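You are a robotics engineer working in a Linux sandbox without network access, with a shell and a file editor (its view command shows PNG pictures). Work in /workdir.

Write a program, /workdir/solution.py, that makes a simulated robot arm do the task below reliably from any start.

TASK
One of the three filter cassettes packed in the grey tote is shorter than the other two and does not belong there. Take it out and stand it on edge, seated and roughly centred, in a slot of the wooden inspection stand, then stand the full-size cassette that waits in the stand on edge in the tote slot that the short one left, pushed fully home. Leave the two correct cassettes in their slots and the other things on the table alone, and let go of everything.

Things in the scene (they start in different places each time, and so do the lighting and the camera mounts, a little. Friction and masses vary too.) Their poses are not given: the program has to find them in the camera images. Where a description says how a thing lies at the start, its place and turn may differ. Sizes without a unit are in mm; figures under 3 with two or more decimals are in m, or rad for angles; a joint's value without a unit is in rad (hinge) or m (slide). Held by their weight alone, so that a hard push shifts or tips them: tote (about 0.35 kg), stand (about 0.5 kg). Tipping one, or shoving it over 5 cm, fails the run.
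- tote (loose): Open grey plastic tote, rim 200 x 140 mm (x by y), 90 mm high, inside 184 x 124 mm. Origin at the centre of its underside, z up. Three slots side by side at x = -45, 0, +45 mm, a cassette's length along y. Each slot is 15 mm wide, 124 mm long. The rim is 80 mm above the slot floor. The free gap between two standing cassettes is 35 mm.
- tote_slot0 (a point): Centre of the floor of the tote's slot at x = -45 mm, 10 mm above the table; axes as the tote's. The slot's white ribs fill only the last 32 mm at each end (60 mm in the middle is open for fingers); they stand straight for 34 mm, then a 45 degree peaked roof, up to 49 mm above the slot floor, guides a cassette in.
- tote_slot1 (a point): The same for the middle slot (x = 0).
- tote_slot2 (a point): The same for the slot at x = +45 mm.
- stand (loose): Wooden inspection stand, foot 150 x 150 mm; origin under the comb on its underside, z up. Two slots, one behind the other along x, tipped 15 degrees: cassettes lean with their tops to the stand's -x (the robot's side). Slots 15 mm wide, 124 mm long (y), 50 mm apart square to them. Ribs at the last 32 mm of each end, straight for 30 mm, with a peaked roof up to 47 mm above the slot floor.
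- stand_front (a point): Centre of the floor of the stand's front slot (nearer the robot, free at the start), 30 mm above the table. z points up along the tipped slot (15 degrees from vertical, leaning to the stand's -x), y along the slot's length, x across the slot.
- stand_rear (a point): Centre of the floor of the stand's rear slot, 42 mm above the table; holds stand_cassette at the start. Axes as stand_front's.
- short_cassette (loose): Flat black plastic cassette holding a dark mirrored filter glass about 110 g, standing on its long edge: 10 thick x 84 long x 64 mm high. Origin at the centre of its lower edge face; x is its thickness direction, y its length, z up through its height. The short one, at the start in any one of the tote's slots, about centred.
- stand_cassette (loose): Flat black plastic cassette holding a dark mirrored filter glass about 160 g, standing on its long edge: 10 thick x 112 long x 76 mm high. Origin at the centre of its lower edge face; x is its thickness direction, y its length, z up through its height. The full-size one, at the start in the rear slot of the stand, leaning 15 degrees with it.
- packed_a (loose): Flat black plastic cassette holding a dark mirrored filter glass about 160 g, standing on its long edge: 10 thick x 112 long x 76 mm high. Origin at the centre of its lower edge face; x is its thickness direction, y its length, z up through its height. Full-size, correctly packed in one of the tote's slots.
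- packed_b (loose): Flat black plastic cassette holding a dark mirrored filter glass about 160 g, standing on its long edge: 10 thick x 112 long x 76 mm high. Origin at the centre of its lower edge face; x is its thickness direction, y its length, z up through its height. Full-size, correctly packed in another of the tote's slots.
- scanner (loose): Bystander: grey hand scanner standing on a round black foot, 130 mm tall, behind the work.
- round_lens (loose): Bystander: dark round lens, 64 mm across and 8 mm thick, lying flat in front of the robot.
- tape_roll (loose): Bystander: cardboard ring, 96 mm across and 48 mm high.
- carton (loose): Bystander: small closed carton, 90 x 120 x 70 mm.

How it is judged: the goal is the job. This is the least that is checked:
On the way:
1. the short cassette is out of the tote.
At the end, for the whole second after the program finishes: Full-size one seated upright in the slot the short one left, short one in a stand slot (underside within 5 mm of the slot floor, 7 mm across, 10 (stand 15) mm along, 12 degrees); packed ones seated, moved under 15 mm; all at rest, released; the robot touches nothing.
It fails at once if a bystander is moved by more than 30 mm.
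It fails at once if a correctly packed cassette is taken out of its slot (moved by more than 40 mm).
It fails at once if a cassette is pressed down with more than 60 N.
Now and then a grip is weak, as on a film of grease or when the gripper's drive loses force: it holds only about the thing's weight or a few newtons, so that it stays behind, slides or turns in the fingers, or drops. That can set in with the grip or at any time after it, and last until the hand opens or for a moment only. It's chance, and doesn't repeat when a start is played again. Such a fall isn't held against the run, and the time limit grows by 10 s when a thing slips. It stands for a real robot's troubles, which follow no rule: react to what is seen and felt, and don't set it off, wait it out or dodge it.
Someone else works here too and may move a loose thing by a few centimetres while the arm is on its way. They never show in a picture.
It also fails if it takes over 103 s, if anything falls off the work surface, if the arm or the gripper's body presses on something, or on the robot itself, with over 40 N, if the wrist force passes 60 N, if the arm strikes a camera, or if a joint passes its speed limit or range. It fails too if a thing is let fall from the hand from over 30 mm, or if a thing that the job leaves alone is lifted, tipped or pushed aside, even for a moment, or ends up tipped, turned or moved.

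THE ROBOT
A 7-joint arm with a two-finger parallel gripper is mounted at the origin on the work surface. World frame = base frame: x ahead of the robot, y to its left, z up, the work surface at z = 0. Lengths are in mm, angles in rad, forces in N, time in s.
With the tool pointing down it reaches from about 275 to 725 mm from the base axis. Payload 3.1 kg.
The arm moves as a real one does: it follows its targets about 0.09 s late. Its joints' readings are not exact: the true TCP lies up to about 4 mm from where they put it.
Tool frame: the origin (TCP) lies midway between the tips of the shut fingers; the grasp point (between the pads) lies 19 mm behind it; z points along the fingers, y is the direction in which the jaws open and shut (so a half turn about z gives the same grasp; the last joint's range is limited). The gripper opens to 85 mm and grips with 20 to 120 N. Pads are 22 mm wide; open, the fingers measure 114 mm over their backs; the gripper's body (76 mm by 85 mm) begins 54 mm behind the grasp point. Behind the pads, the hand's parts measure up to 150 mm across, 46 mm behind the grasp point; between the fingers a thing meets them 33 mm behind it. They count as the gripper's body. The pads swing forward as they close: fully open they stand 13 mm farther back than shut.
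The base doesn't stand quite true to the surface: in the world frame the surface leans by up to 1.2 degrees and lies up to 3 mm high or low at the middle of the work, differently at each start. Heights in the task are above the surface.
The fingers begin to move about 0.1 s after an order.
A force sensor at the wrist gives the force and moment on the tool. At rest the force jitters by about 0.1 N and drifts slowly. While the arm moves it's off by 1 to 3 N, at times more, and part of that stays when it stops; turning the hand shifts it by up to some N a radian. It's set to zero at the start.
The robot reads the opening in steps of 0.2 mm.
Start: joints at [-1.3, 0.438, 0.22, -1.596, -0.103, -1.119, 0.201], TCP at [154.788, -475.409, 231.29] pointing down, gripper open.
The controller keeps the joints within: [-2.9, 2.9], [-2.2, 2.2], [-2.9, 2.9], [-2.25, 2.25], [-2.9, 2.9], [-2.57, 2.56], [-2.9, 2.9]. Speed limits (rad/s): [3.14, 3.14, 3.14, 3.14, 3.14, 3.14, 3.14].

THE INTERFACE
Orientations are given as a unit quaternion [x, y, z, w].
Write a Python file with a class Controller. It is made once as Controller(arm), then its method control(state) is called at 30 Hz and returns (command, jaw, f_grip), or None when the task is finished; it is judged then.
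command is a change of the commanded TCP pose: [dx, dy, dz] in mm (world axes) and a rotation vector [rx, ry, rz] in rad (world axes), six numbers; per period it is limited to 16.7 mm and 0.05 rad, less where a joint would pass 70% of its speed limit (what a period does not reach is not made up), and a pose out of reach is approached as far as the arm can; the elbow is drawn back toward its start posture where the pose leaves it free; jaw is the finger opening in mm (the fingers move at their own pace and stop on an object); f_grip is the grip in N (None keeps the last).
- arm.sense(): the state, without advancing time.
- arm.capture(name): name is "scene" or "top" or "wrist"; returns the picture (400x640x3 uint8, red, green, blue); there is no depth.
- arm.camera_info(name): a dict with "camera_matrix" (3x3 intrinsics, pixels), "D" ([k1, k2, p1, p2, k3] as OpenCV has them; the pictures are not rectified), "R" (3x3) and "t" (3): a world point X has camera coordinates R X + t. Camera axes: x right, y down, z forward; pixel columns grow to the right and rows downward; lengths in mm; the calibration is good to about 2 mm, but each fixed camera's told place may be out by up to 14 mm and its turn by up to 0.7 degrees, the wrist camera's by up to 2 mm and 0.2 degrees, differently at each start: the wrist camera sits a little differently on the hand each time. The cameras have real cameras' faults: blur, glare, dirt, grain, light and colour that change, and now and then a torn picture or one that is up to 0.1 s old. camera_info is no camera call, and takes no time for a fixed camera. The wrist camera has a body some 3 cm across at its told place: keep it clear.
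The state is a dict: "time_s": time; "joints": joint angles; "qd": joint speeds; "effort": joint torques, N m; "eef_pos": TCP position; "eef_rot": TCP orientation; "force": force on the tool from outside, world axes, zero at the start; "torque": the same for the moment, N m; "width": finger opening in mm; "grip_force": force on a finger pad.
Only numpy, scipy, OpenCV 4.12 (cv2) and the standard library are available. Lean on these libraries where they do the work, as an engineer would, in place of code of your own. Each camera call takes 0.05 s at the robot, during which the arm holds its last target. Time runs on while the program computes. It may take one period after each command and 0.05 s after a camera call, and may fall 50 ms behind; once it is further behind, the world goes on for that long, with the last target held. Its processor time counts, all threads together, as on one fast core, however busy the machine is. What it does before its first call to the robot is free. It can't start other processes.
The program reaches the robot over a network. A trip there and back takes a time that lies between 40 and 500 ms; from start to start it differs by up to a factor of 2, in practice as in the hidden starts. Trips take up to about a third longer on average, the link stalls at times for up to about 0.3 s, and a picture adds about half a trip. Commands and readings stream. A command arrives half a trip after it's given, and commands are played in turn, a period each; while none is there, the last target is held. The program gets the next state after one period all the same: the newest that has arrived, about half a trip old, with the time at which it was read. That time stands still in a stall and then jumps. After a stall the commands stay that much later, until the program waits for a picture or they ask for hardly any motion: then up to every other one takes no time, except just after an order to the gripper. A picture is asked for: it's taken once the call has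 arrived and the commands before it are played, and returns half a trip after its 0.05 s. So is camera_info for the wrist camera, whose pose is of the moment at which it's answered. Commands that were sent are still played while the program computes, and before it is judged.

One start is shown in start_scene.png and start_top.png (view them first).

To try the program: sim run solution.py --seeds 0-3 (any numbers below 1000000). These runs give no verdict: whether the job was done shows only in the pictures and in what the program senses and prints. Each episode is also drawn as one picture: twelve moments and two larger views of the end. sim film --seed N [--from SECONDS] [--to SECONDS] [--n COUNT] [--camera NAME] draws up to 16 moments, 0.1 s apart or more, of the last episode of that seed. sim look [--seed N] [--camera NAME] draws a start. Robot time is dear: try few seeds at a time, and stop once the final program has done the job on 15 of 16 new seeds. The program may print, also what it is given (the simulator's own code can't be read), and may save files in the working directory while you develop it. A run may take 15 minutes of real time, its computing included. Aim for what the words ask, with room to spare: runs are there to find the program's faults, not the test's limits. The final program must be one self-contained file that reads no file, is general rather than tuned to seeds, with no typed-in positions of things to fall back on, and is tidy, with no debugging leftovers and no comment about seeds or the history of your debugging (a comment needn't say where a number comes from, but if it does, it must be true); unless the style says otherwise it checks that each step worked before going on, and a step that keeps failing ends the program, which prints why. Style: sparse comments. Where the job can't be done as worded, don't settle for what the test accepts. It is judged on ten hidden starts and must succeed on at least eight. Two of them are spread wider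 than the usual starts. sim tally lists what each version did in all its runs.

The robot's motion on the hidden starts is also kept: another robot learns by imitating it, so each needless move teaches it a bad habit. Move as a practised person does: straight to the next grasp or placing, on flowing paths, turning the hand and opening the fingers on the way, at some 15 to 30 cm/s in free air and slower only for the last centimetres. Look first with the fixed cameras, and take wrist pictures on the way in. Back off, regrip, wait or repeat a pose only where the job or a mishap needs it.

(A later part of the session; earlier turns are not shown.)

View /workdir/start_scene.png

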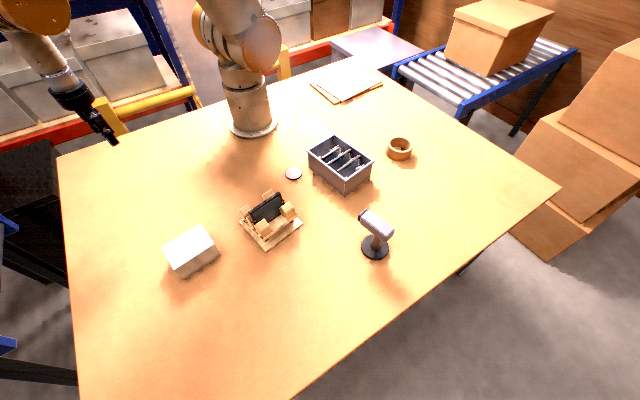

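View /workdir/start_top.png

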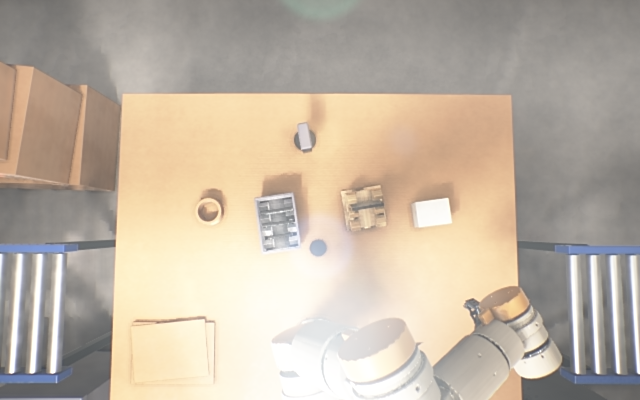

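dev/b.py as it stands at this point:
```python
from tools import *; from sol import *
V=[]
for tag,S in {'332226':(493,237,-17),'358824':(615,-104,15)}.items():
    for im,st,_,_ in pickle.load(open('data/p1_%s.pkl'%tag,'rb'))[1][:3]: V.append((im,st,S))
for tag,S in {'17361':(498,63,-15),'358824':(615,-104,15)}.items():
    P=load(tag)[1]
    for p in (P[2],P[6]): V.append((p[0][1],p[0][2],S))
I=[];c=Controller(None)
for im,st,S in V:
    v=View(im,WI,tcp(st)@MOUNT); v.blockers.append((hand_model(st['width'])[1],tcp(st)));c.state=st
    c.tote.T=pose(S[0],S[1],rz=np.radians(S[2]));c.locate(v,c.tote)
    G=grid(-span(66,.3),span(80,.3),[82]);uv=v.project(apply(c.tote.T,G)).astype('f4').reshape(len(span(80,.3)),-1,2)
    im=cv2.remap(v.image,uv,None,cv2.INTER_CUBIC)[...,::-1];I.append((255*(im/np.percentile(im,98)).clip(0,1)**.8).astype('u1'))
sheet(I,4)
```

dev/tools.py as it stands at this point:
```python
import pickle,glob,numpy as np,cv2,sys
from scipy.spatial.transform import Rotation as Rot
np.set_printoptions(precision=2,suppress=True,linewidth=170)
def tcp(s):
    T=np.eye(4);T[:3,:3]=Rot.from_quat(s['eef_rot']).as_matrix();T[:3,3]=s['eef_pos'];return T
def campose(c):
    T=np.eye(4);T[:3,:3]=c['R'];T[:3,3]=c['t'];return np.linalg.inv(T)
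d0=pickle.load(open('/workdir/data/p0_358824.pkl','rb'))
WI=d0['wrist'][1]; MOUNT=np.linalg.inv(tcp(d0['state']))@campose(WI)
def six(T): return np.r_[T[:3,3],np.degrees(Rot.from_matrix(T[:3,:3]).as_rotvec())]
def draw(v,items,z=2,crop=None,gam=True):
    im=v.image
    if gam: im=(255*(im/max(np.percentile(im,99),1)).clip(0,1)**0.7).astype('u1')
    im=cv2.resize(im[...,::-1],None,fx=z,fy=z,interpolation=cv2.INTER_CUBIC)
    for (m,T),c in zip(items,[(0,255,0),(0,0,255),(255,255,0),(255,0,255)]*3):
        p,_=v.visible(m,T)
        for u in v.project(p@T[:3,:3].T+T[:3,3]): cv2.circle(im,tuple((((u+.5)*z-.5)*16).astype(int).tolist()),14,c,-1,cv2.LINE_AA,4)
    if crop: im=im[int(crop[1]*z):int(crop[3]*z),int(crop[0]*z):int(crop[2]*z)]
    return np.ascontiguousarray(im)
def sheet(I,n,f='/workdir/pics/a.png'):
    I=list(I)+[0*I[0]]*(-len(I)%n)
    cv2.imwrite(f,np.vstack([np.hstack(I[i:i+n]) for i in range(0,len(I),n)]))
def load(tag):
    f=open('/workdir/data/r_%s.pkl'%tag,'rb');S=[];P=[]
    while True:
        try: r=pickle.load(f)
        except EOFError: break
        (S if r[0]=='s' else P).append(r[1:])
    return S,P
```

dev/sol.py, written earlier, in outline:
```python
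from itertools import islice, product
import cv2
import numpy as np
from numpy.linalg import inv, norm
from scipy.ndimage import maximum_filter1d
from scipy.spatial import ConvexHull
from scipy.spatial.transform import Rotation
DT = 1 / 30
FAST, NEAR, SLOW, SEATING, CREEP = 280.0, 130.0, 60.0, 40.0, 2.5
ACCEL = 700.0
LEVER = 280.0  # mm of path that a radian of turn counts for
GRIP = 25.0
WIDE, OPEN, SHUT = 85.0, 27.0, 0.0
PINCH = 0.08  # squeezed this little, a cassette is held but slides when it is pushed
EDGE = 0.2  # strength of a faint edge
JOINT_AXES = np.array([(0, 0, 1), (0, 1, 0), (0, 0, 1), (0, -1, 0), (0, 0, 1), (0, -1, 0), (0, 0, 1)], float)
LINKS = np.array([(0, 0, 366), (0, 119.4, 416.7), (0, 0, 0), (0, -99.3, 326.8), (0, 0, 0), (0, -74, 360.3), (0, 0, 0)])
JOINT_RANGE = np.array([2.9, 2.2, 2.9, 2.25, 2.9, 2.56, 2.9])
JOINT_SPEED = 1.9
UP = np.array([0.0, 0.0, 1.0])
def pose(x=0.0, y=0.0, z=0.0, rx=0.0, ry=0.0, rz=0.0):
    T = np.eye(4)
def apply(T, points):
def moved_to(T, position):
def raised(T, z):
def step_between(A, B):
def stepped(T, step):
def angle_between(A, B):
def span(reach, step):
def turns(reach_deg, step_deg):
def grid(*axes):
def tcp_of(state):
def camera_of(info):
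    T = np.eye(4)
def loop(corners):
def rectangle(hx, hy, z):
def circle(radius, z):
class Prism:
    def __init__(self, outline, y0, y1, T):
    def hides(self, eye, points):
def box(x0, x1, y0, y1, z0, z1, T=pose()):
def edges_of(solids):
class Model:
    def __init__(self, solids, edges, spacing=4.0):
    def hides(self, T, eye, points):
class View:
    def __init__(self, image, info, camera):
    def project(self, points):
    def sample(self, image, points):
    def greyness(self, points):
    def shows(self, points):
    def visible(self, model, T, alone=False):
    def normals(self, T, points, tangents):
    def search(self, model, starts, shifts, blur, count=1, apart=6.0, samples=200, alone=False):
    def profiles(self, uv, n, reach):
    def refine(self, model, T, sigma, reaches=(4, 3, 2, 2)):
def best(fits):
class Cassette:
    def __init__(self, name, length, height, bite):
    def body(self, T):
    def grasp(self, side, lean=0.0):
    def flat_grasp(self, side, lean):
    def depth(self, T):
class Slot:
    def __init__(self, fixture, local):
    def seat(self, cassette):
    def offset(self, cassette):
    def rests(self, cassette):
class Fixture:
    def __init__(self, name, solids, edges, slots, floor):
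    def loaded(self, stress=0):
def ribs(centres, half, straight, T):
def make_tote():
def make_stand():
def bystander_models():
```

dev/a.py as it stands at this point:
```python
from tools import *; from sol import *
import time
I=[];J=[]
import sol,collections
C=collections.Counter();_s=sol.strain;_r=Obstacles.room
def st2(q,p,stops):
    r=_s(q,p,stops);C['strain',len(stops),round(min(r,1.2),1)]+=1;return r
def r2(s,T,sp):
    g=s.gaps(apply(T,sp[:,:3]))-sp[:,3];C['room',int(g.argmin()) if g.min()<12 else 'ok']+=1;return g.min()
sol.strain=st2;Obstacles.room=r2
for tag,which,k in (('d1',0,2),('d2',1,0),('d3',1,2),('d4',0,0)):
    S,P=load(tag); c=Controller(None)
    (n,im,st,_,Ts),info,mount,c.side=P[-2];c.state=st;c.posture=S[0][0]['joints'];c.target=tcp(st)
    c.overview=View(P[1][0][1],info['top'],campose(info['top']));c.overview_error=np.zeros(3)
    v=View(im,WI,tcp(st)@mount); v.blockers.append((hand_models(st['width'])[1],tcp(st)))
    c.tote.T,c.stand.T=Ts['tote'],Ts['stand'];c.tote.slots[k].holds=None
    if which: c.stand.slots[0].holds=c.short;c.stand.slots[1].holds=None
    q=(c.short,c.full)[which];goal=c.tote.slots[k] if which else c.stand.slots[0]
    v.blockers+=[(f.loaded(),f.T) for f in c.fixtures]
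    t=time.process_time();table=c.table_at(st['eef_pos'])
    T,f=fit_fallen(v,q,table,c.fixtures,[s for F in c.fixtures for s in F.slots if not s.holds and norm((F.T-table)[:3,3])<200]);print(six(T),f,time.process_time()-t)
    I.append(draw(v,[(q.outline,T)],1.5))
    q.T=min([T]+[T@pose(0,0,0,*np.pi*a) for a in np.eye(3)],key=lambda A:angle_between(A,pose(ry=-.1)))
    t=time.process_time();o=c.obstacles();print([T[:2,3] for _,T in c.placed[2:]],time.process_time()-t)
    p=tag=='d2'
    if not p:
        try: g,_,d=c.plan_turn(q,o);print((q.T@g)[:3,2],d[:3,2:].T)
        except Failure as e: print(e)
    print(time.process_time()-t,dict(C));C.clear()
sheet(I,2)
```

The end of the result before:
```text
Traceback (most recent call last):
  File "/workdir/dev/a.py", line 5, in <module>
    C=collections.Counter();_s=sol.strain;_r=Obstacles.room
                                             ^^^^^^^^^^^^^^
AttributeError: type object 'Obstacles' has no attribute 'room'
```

```bash
cd /workdir; sed -i 's/;_r=Obstacles.room//' dev/a.py;  OMP_NUM_THREADS=1 python3 dev/a.py | sed 's/np.float64//g'; sim run dev/try.py --seeds 11-13 | tee -a log.txt
```

```text
     fallen [([554.0, 15.0, 1.0], 0.84), ([581.0, 3.0, 27.0], 0.23), ([581.0, 10.0, 37.0], 0.51), ([550.0, 12.0, 20.0], 0.66), ([580.0, 125.0, 74.0], -0.2)]
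[553.7   14.6    0.92   5.75  89.88  -4.11] 0.841257937682263 1.100859984
[array([ 535., -415.]), array([505., 385.]), array([385., -30.]), array([835.,  35.])] 0.1781604830000001
the short cassette lies where the hand cannot right it
8.713614431 {('strain', 5, (1.0)): 1, ('strain', 5, (0.9)): 1, ('strain', 5, (0.8)): 1, ('strain', 9, (1.0)): 46, ('strain', 12, 1.2): 228, ('strain', 9, (0.9)): 11, ('strain', 9, 1.2): 23}
     fallen [([376.0, 24.0, -1.0], 0.08), ([562.0, -61.0, 32.0], 0.83), ([562.0, -68.0, 47.0], 0.77), ([398.0, 1.0, 48.0], 0.27), ([517.0, 132.0, 74.0], 0.14)]
[561.71 -60.65  32.3   -0.01   0.2    0.07] 0.8336431858021299 1.2922371829999992
[array([ 535., -440.]), array([450., 345.]), array([370., -10.]), array([795., -20.])] 0.3299151509999998
0.3303283179999994 {}
     fallen [([682.0, 128.0, 9.0], 0.09), ([526.0, 131.0, 34.0], 0.24), ([704.0, 251.0, 51.0], 0.01), ([682.0, 147.0, 32.0], 0.08), ([635.0, 194.0, 65.0], 0.69)]
[634.59 193.57  65.09 -88.97   9.48  -8.88] 0.6872304311275153 1.2928306099999993
[array([ 480., -410.]), array([475., 400.]), array([360.,  15.]), array([810.,  50.])] 0.18780795400000017
[ 0.14  0.7  -0.7 ] [[ -0.1   -0.7   -0.71]
 [423.95 266.28  55.23]]
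0.33672416100000113 {('strain', 5, 1.2): 4, ('strain', 5, (0.7)): 2, ('strain', 5, (1.0)): 1, ('strain', 5, (0.9)): 1, ('strain', 9, (1.1)): 1, ('strain', 9, (1.0)): 1}
     fallen [([465.0, -26.0, 6.0], 0.71), ([494.0, -29.0, 25.0], 0.29), ([494.0, -50.0, 34.0], 0.34), ([466.0, -27.0, 14.0], 0.69), ([490.0, 22.0, 57.0], 0.01)]
[464.81 -26.21   5.57  -3.43  90.26   4.07] 0.7060050385132066 1.3095655560000008
[array([ 435., -520.]), array([510., 415.]), array([360.,   5.]), array([725.,  25.])] 0.2728822449999999
the short cassette lies where the hand cannot right it
2.6036940349999984 {('strain', 5, 1.2): 3, ('strain', 5, (0.8)): 2, ('strain', 9, (1.1)): 36, ('strain', 9, (1.2)): 44}
seed 11: ran (33.23 s, 2.41 s of it while the program computed)
  peaks (forces smoothed over 0.04 s; joint_speed as a share of its limit): {'wrist_N': 15.74, 'joint_speed': 0.31}
  printed:
    TAG 113054
    pads [-2.62 -0.27 -0.33] 0.93
    top tote [530. 215.] 0.41 0.21
    top stand [ 530. -100.] 0.26 0.17
    side -1 1.011
    side 1 1.014
       tote [15.5  6.3 -8.7] [546.6, 217.0, -8.7] [  0.3  -0.3 -16.7] 0.73
       shortness [-0.34  0.55 -0.42]
       grip 9.4 9.4 30 [-2.3  0.8  9.1]
         hand ([0.2, 0.0, -0.1], 0.87) ([-0.3, 1.3, -0.3], 0.87)
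       stand [0.5 1.2 2.1] [547.2, -96.9, -6.6] [  0.5   0.3 -13. ] 0.72
       seat 17.0 True -0.8 4.3
       stand [ 1.1 -0.7  0.4] [548.1, -97.8, -6.2] [  0.2   0.4 -13.2] 0.69
         slot short [-4.8  2.2  0. ] [1.22 0.41]
         slot full- [-3.  -0.  -0.1] [1.48 0.54]
       grip 21.9 9.6 30 [-1.9  1.3  0.7]
         hand ([-0.4, 0.0, -0.1], 0.72) ([1.0, -0.1, 0.1], 0.78)
       tote [-1.7 -0.1 -0.8] [544.9, 217.4, -9.5] [  0.1  -0.3 -16.7] 0.71
       seat 29.1 True 0.5 5.2
       tote [ 1.1 -0.3  0.6] [545.8, 216.8, -8.9] [  0.   -0.5 -16.4] 0.73
         slot full- [-0.3  0.6  0. ] [1.29 0.52]
    Done: both cassettes are seen seated.
seed 12: ran (36.14 s, 1.72 s of it while the program computed)
  peaks (forces smoothed over 0.04 s; joint_speed as a share of its limit): {'wrist_N': 22.99, 'joint_speed': 0.24}
  printed:
    TAG 130982
    pads [-0.63 -0.98 -1.66] 0.92
    top tote [ 625. -165.] 0.46 0.21
    top stand [625. 215.] 0.31 0.21
    side -1 1.083
    side 1 0.817
       tote [ 0.1 -9.6  0.8] [623.4, -174.5, 0.8] [  0.4  -0.2 -11.5] 0.74
       shortness [ 0.76 -0.53 -0.41]
       grip 10.1 10.0 3 [ 1.4 -0.1 -0.1]
         hand ([-0.8, -0.0, -0.1], 0.79) ([-1.6, -0.4, -1.1], 0.87)
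       stand [-8.1 -1.4 -4.5] [615.3, 206.3, -3.7] [ -0.5  -0.4 -13.7] 0.69
       seat 17.8 True 0.1 4.1
       stand [ 2.7 -1.   0.7] [617.7, 204.7, -3.0] [ -0.7  -0.7 -13.7] 0.73
         slot short [-2.8  0.1 -0.1] [1.48 0.64]
         slot full- [-2.4  2.3 -0. ] [1.38 0.59]
       grip 23.3 9.6 33 [ 0.2 -0.2 -1. ]
         hand ([-0.3, 0.0, 0.2], 0.73) ([-0.1, -6.3, 0.2], 0.7)
       tote [-0.3 -1.1 -0.3] [622.9, -175.5, 0.5] [  0.2  -0.5 -11.3] 0.69
       seat 31.3 True -0.2 5.0
       tote [ 1.4  0.3 -0.6] [624.3, -175.5, -0.1] [  0.2  -0.1 -11.3] 0.7
         slot full- [-2.1  1.8  0. ] [1.29 0.51]
    Done: both cassettes are seen seated.
seed 13: ran (33.97 s, 1.96 s of it while the program computed)
  peaks (forces smoothed over 0.04 s; joint_speed as a share of its limit): {'wrist_N': 15.29, 'joint_speed': 0.23}
  printed:
    TAG 18922
    pads [-1.2   0.14 -1.53] 0.91
    top tote [ 630. -125.] 0.35 0.2
    top stand [685. 220.] 0.2 0.16
    side -1 1.026
    side 1 0.787
       tote [-16.4  -3.9  -4. ] [613.3, -127.5, -4.0] [ 0.8  0.3 -8.7] 0.74
       shortness [-0.5   0.57 -0.37]
       grip 9.3 9.4 31 [ 2.4 -1.1 -1.5]
         hand ([-1.1, 0.0, 0.0], 0.66) ([-2.9, -1.0, -0.3], 0.8)
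       stand [  2.9 -12.2   0.3] [667.9, 205.0, -3.8] [  0.2   0.7 -17.3] 0.7
       seat 16.8 True -0.0 4.4
       stand [ 0.3 -0.6 -0.7] [668.0, 204.4, -4.6] [  0.2   0.1 -17.5] 0.66
         slot short [-2.8  0.7  0.1] [1.6  0.67]
         slot full- [-0.9  0.4  0.1] [1.47 0.62]
       grip 21.8 9.6 29 [0.1 1.  3.4]
         hand ([-0.2, 0.0, -0.1], 0.84) ([-0.3, 1.3, -0.5], 0.83)
       tote [ 0.3 -2.4  0.2] [613.2, -129.9, -3.7] [ 0.4  0.2 -8.7] 0.75
       seat 29.6 True -1.2 5.1
       tote [-0.1  1.3 -0.2] [613.3, -128.6, -4.0] [ 0.7  0.1 -8.6] 0.68
         slot full- [ 1.3 -0.7  0. ] [1.37 0.48]
    Done: both cassettes are seen seated.
seed 11 drawn, picture: /workdir/pics/film_25_11.png
seed 12 drawn, picture: /workdir/pics/film_25_12.png
seed 13 drawn, picture: /workdir/pics/film_25_13.png
3 run
```

```bash
cd /workdir; python3 - <<'E'
s=open('dev/a.py').read()
s=s.replace("C=collections.Counter();","""import inspect
src=inspect.getsource(sol.strain).replace("for A, B in zip([forward(joints)[0]] + stops, stops):","for leg,(A, B) in enumerate(zip([forward(joints)[0]] + stops, stops)):").replace("if worst > 1.2:","if worst>.97: WHY.append((leg,int(np.argmax([*abs(joints) / JOINT_RANGE, *abs(joints - before) / lapse / JOINT_SPEED,1.35 - abs(joints[3])])),round(float(joints[5]),0)))\\n            if worst > .97:")
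sol.WHY=[];exec(src,sol.__dict__)
C=collections.Counter();""").replace("dict(C));C.clear()","collections.Counter(sol.WHY));sol.WHY.clear()")
open('dev/b.py','w').write(s)
E
OMP_NUM_THREADS=1 python3 dev/b.py | grep Counter
cat > dev/c.py <<'E'
from tools import *; from sol import *
for t in ('113054','525279','130982'):
    S,P=load(t);q=np.array([s[0]['joints'] for s in S]);print(q.min(0),q.max(0))
c=Controller(None);c.posture=S[0][0]['joints'];c.target=tcp(S[0][0]);r=np.random.default_rng(0);R=[]
for i in range(150):
    k=r.choice([-1,1])
    c.tote.T=pose(r.uniform(430,660),k*r.uniform(60,310),rz=r.uniform(-.45,.45));c.stand.T=pose(r.uniform(430,680),-k*r.uniform(60,310),rz=r.uniform(-.45,.45))
    o=[]
    for c.side in (-1,1):
        a,b=(f.slots[0].seat(c.full)@c.full.grasp(c.side) for f in c.fixtures)
        o.append(strain(c.posture,c.posture,stops_of(c.way_in())+[a,raised(a,180),b@pose(z=-120),b]))
    R.append(min(o))
    if min(o)>1.0: print(six(c.tote.T)[[0,1,5]].round(),six(c.stand.T)[[0,1,5]].round(),np.array(o))
print(np.mean(np.array(R)>1))
E
OMP_NUM_THREADS=1 python3 dev/c.py
```

```text
7.719854681 Counter({(9, 3, -1.0): 209, (5, 6, -1.0): 16, (9, 3, -0.0): 11, (9, 6, -1.0): 8, (5, 13, -1.0): 5, (5, 3, -1.0): 2})
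0.21025187000000045 Counter()
0.4222566080000014 Counter({(1, 9, -2.0): 4, (5, 6, -2.0): 1})
1.3983865009999992 Counter({(5, 3, -1.0): 46, (5, 6, -2.0): 21, (5, 6, -1.0): 13, (1, 6, -1.0): 2, (1, 6, -2.0): 1})
[-1.3   0.19 -0.05 -2.03 -0.29 -1.12  0.2 ] [ 0.34  0.86  0.41 -1.37 -0.02 -0.26  2.55]
[-1.3   0.28 -0.26 -2.   -0.33 -1.12  0.2 ] [ 1.    0.79  0.28 -1.6  -0.05 -0.28  2.86]
[-1.3   0.38  0.01 -1.73 -0.47 -1.3  -1.42] [ 0.55  0.86  0.73 -1.26 -0.1  -0.54  0.2 ]
[437. -91.   9.] [592. 214.  -6.] [1.07 1.  ]
[443. 144. -18.] [ 543. -259.  -14.] [1.03 1.01]
[442. 161. -16.] [ 453. -205.  -10.] [1.04 1.04]
[476. 296.  -7.] [ 456. -217.   22.] [1.04 1.02]
[ 490. -120.   20.] [486.  91. -11.] [1.21 1.08]
[459. 276. -23.] [ 525. -167.   -1.] [1.14 1.01]
[ 509. -309.   -9.] [476. 280.  16.] [1.1  1.04]
[601. 104.  -6.] [ 446. -241.  -21.] [1.01 1.01]
[607. 203. -21.] [528. -78.  -1.] [1.01 1.02]
[ 529. -166.    4.] [461. 293.   9.] [1.17 1.04]
[552. 263.  26.] [ 518. -103.   -6.] [1.01 1.01]
[ 566. -234.  -19.] [508. 239.  21.] [1.01 1.01]
[450. 166.  -5.] [ 481. -294.  -21.] [1.01 1.01]
[608. 265.  -5.] [ 504. -129.   -7.] [1.02 1.02]
[631. 295. -12.] [ 433. -181.  -16.] [1.07 1.07]
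[575. 284. -17.] [467. -90. -22.] [1.64 1.75]
[553. 101.  16.] [ 436. -154.   -1.] [1.05 1.05]
[ 571. -226.    8.] [451. 205.  12.] [1.39 1.36]
[565.  89.   9.] [ 432. -106.   -4.] [1.1 1.1]
[ 463. -247.    9.] [537.  94.   8.] [1.   1.01]
[481. 249. -20.] [ 492. -262.   -3.] [1.09 1.  ]
[ 632. -210.   15.] [477. 139.  -6.] [1.21 1.07]
[ 460. -152.   -6.] [491. 134.  -4.] [1.19 1.08]
[ 651. -175.   23.] [438.  77. -24.] [1.24 1.17]
[ 481. -204.   15.] [513. 121.  12.] [1.03 1.04]
[640. 296.  16.] [461. -91.   6.] [1.05 1.06]
[566. 112.   6.] [434. -88. -17.] [1.34 1.43]
[ 433. -292.  -13.] [498. 154.  23.] [1.05 1.05]
[ 437. -105.   14.] [434. 201. -16.] [1.2  1.11]
[606. 142.  18.] [ 430. -218.  -10.] [1.02 1.02]
[ 606. -251.    3.] [473. 157. -11.] [1.24 1.07]
[535. 210. -24.] [515. -60.  -1.] [1.06 1.04]
0.21333333333333335
```

```bash
cd /workdir; cat > dev/c.py <<'E'
from tools import *; from sol import *; import sol,inspect
src=inspect.getsource(sol.strain).replace("            if worst > 1.2:\n                return worst","        print('    ',joints,round(worst,2))")
exec(src,sol.__dict__)
S,P=load('113054')
c=Controller(None);c.posture=S[0][0]['joints'];c.target=tcp(S[0][0])
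for t,s in (((530,215,-15),(530,-100,-15)),((575,284,-17),(467,-90,-22)),((571,-226,8),(451,205,12))):
    c.tote.T=pose(*t[:2],rz=np.radians(t[2]));c.stand.T=pose(*s[:2],rz=np.radians(s[2]))
    for c.side in (-1,1):
        a,b=(f.slots[0].seat(c.full)@c.full.grasp(c.side) for f in c.fixtures);print(s,c.side)
        sol.strain(c.posture,c.posture,stops_of(c.way_in())[:2]+[a,raised(a,180),b@pose(z=-120),b])
E
python3 dev/c.py
for s in $(seq 26 85); do f=$(sim look --seed $s --camera top | awk '{print $2}'); mv $f looks/top_$s.png; done
cat > dev/d.py <<'E'
from tools import *; from sol import *
import io,contextlib
class A:
    def camera_info(s,n): return d0['top'][1]
    def capture(s,n): return cv2.imread('looks/top_%d.png'%k)[...,::-1].copy()
for k in range(14,86):
    c=Controller(A());b=io.StringIO()
    with contextlib.redirect_stdout(b):
        try:c.survey()
        except Failure: pass
    print(k,' '.join(b.getvalue().split('\n')[:2]).replace('top',''),[round(six(f.T)[5]) for f in c.fixtures if f.T is not None])
E
OMP_NUM_THREADS=1 python3 dev/d.py
```

```text
(530, -100, -15) -1
     [-0.56  0.16  0.43 -2.08 -0.08 -0.91  1.45] 0.93
     [-0.06  0.56  0.85 -1.62 -0.45 -1.16  2.73] 0.94
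     [ 0.04  0.69  0.71 -1.9  -0.63 -0.79  2.92] 1.01
     [-0.07  0.48  0.87 -1.8  -0.41 -1.06  2.79] 1.01
     [-0.52  0.18  0.6  -2.25 -0.39 -0.52  2.21] 1.01
     [-0.22  0.57  0.16 -2.21 -0.91 -0.17  2.62] 1.01
(530, -100, -15) 1
     [-0.67  0.15  0.52 -2.11 -0.09 -0.91 -0.12] 0.94
     [-0.19  0.53  0.98 -1.72 -0.48 -1.15 -0.38] 0.94
     [-0.02  0.7   0.78 -1.93 -0.68 -0.8  -0.17] 0.94
     [-0.11  0.48  0.92 -1.82 -0.43 -1.06 -0.33] 0.94
     [-0.53  0.18  0.62 -2.26 -0.39 -0.52 -0.92] 1.0
     [-0.23  0.57  0.17 -2.22 -0.93 -0.17 -0.51] 1.02
(467, -90, -22) -1
     [-0.51  0.15  0.49 -2.1  -0.08 -0.91  1.59] 0.93
     [ 0.05  0.74  0.91 -1.33 -0.58 -1.35  2.83] 0.98
     [ 0.12  0.83  0.77 -1.62 -0.66 -0.97  2.98] 1.03
     [ 0.06  0.65  0.89 -1.52 -0.52 -1.22  2.89] 1.03
     [-0.42  0.07  0.56 -2.41 -0.37 -0.47  2.4 ] 1.07
     [ 0.23  0.69 -0.42 -2.27 -1.17  0.17  3.06] 1.68
(467, -90, -22) 1
     [-0.6   0.14  0.57 -2.13 -0.09 -0.91  0.01] 0.94
     [-0.07  0.7   1.03 -1.45 -0.61 -1.33 -0.27] 0.94
     [ 0.07  0.83  0.84 -1.65 -0.71 -0.99 -0.12] 0.94
     [ 0.03  0.65  0.93 -1.54 -0.54 -1.23 -0.23] 0.94
     [-0.43  0.07  0.57 -2.42 -0.37 -0.47 -0.73] 1.07
     [ 0.25  0.69 -0.45 -2.26 -1.2   0.19 -0.06] 1.78
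(451, 205, 12) -1
     [-0.88  0.44  0.32 -1.67 -0.15 -1.06  0.83] 0.75
     [-0.59  0.66  0.54 -1.37 -0.34 -1.21  1.41] 0.75
     [-0.61  0.78  0.45 -1.62 -0.42 -0.84  1.44] 0.75
     [-0.67  0.59  0.55 -1.53 -0.33 -1.12  1.38] 0.75
     [ 0.06  0.08  0.73 -2.41 -0.42 -0.48  2.49] 1.07
     [ 0.21  0.5   0.28 -2.42 -1.71 -0.19  3.48] 1.39
(451, 205, 12) 1
     [-1.02  0.42  0.5  -1.71 -0.23 -1.07 -0.67] 0.77
     [-0.76  0.66  0.77 -1.41 -0.47 -1.25 -1.66] 0.77
     [-0.69  0.77  0.56 -1.67 -0.51 -0.85 -1.62] 0.77
     [-0.72  0.58  0.62 -1.56 -0.36 -1.12 -1.73] 0.77
     [ 0.04  0.07  0.75 -2.42 -0.42 -0.48 -0.64] 1.08
     [ 0.18  0.5   0.31 -2.43 -1.71 -0.21  0.34] 1.36
14  tote [ 620. -130.] 0.44 0.23  stand [630. 195.] 0.33 0.19 [10, 5]
15  tote [530. 270.] 0.42 0.24  stand [ 535. -100.] 0.32 0.21 [-15, -5]
16  tote [ 555. -315.] 0.41 0.23  stand [550.  45.] 0.33 0.22 [-5, 15]
17  tote [570. 175.] 0.42 0.21  stand [ 520. -140.] 0.38 0.19 [-5, 0]
18  tote [ 525. -270.] 0.36 0.2  stand [470.  70.] 0.37 0.18 [-15, 5]
19  tote [ 465. -245.] 0.36 0.24  stand [465. 100.] 0.44 0.19 [-10, 5]
20  tote [ 520. -290.] 0.36 0.21  stand [510.  65.] 0.32 0.23 [0, 15]
21  tote [645.  70.] 0.49 0.27  stand [ 630. -240.] 0.33 0.21 [-15, -10]
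22  tote [ 595. -205.] 0.41 0.23  stand [585.  85.] 0.4 0.23 [5, 15]
23  tote [560.  65.] 0.45 0.26  stand [ 560. -255.] 0.3 0.23 [-15, -5]
24  tote [ 535. -195.] 0.43 0.19  stand [515. 130.] 0.37 0.2 [0, -15]
25  tote [580.  50.] 0.39 0.17  stand [ 580. -270.] 0.27 0.2 [0, 10]
26  tote [625.  75.] 0.39 0.22  stand [ 645. -245.] 0.3 0.19 [10, -10]
27  tote [ 520. -130.] 0.44 0.29  stand [505. 180.] 0.37 0.22 [-5, -10]
28  tote [525. 200.] 0.4 0.22  stand [ 475. -170.] 0.3 0.24 [-15, 15]
29  tote [455.  85.] 0.45 0.23  stand [ 475. -285.] 0.31 0.22 [-5, 0]
30  tote [505. 250.] 0.38 0.23  stand [550. -55.] 0.33 0.19 [5, -15]
31  tote [ 515. -180.] 0.33 0.19  stand [520. 155.] 0.21 0.15 [0, -10]
32  tote [600. -55.] 0.38 0.19  stand [560. 260.] 0.26 0.21 [-5, 5]
33  tote [ 555. -275.] 0.37 0.18  stand [540.  75.] 0.39 0.22 [-10, 0]
34  tote [530. 260.] 0.34 0.21  stand [570. -75.] 0.33 0.2 [5, 15]
35  tote [ 470. -195.] 0.39 0.23  stand [470. 170.] 0.24 0.19 [20, 15]
36  tote [545. 230.] 0.4 0.25  stand [580. -95.] 0.36 0.23 [-5, 15]
37  tote [ 485. -115.] 0.42 0.2  stand [495. 235.] 0.31 0.19 [10, -10]
38  tote [500.  65.] 0.42 0.21  stand [ 530. -280.] 0.34 0.21 [5, 0]
39  tote [490. -40.] 0.37 0.22  stand [485. 285.] 0.3 0.18 [-5, -10]
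40  tote [ 630. -230.] 0.41 0.21  stand [625.  95.] 0.37 0.21 [-15, -5]
41  tote [515. 280.] 0.35 0.28  stand [515. -75.] 0.38 0.2 [15, 5]
42  tote [535. 220.] 0.37 0.24  stand [480. -80.] 0.34 0.2 [5, 10]
43  tote [555. 130.] 0.42 0.2  stand [ 545. -195.] 0.33 0.24 [10, -10]
44  tote [570. 200.] 0.4 0.21  stand [ 575. -100.] 0.4 0.21 [15, -5]
45  tote [550. 155.] 0.46 0.21  stand [ 555. -170.] 0.34 0.2 [10, 5]
46  tote [580. 155.] 0.42 0.23  stand [ 590. -180.] 0.29 0.22 [5, 10]
47  tote [595. 200.] 0.42 0.2  stand [ 620. -160.] 0.32 0.2 [-15, 15]
48  tote [555. 185.] 0.43 0.2  stand [ 570. -135.] 0.43 0.19 [5, 0]
49  tote [455. 250.] 0.35 0.23  stand [ 490. -115.] 0.35 0.22 [5, 20]
50  tote [580. 260.] 0.33 0.25  stand [545. -80.] 0.41 0.21 [15, 0]
51  tote [ 520. -310.] 0.4 0.25  stand [520.  35.] 0.37 0.2 [-10, 10]
52  tote [ 570. -170.] 0.47 0.2  stand [575. 140.] 0.34 0.21 [-20, -15]
53  tote [630. -85.] 0.46 0.21  stand [615. 250.] 0.29 0.21 [15, 5]
54  tote [ 465. -220.] 0.45 0.22  stand [460. 120.] 0.37 0.27 [5, -10]
55  tote [ 475. -235.] 0.37 0.17  stand [500. 105.] 0.39 0.2 [-10, 15]
56  tote [625. 150.] 0.41 0.18  stand [ 625. -170.] 0.34 0.22 [10, -5]
57  tote [510. 120.] 0.43 0.23  stand [ 480. -235.] 0.31 0.21 [-5, 5]
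58  tote [ 520. -265.] 0.35 0.17  stand [480. 120.] 0.34 0.21 [-10, -15]
59  tote [ 625. -200.] 0.41 0.2  stand [655. 170.] 0.34 0.19 [-5, 15]
60  tote [ 530. -280.] 0.46 0.26  stand [480.  25.] 0.42 0.21 [20, 20]
61  tote [610. -75.] 0.41 0.28  stand [595. 250.] 0.32 0.2 [10, 15]
62  tote [ 565. -180.] 0.33 0.22  stand [560. 135.] 0.35 0.18 [-10, 10]
63  tote [ 560. -225.] 0.44 0.25  stand [575. 160.] 0.33 0.19 [0, -5]
64  tote [ 570. -245.] 0.43 0.2  stand [565. 120.] 0.36 0.21 [-5, 5]
65  tote [ 550. -225.] 0.36 0.2  stand [485. 105.] 0.3 0.15 [-10, -15]
66  tote [ 490. -225.] 0.37 0.2  stand [500. 100.] 0.38 0.24 [5, 0]
67  tote [ 480. -265.] 0.39 0.24  stand [465.  55.] 0.44 0.21 [-5, -5]
68  tote [490. 150.] 0.36 0.18  stand [ 530. -200.] 0.31 0.18 [5, 5]
69  tote [510. 140.] 0.31 0.17  stand [ 515. -180.] 0.3 0.18 [10, 0]
70  tote [535.  70.] 0.45 0.21  stand [ 555. -280.] 0.31 0.22 [15, -20]
71  tote [505.  75.] 0.45 0.22  stand [ 505. -290.] 0.32 0.19 [5, -10]
72  tote [ 615. -175.] 0.4 0.21  stand [620. 145.] 0.24 0.14 [-15, -15]
73  tote [ 595. -230.] 0.42 0.21  stand [620. 125.] 0.33 0.18 [15, -10]
74  tote [ 590. -200.] 0.4 0.22  stand [610. 130.] 0.31 0.18 [5, 10]
75  tote [615. 195.] 0.4 0.26  stand [ 660. -105.] 0.37 0.23 [5, 15]
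76  tote [610. 255.] 0.23 0.12  stand [ 560. -120.] 0.26 0.16 [10, 20]
77  tote [540. -85.] 0.44 0.21  stand [570. 265.] 0.32 0.19 [-5, -15]
78  tote [ 550. -195.] 0.44 0.22  stand [540. 170.] 0.38 0.2 [15, -5]
79  tote [ 540. -185.] 0.41 0.27  stand [585. 155.] 0.37 0.2 [-15, -5]
80  tote [ 510. -120.] 0.44 0.23  stand [520. 200.] 0.34 0.18 [5, 10]
81  tote [ 525. -115.] 0.44 0.22  stand [520. 205.] 0.27 0.21 [5, -15]
82  tote [ 650. -235.] 0.41 0.23  stand [690.  95.] 0.38 0.21 [15, -10]
83  tote [490. 235.] 0.42 0.22  stand [500. -85.] 0.38 0.27 [-5, 0]
84  tote [580. 210.] 0.38 0.21  stand [ 555. -140.] 0.32 0.21 [15, -10]
85  tote [ 570. -180.] 0.43 0.26  stand [500. 130.] 0.35 0.23 [0, 10]
```

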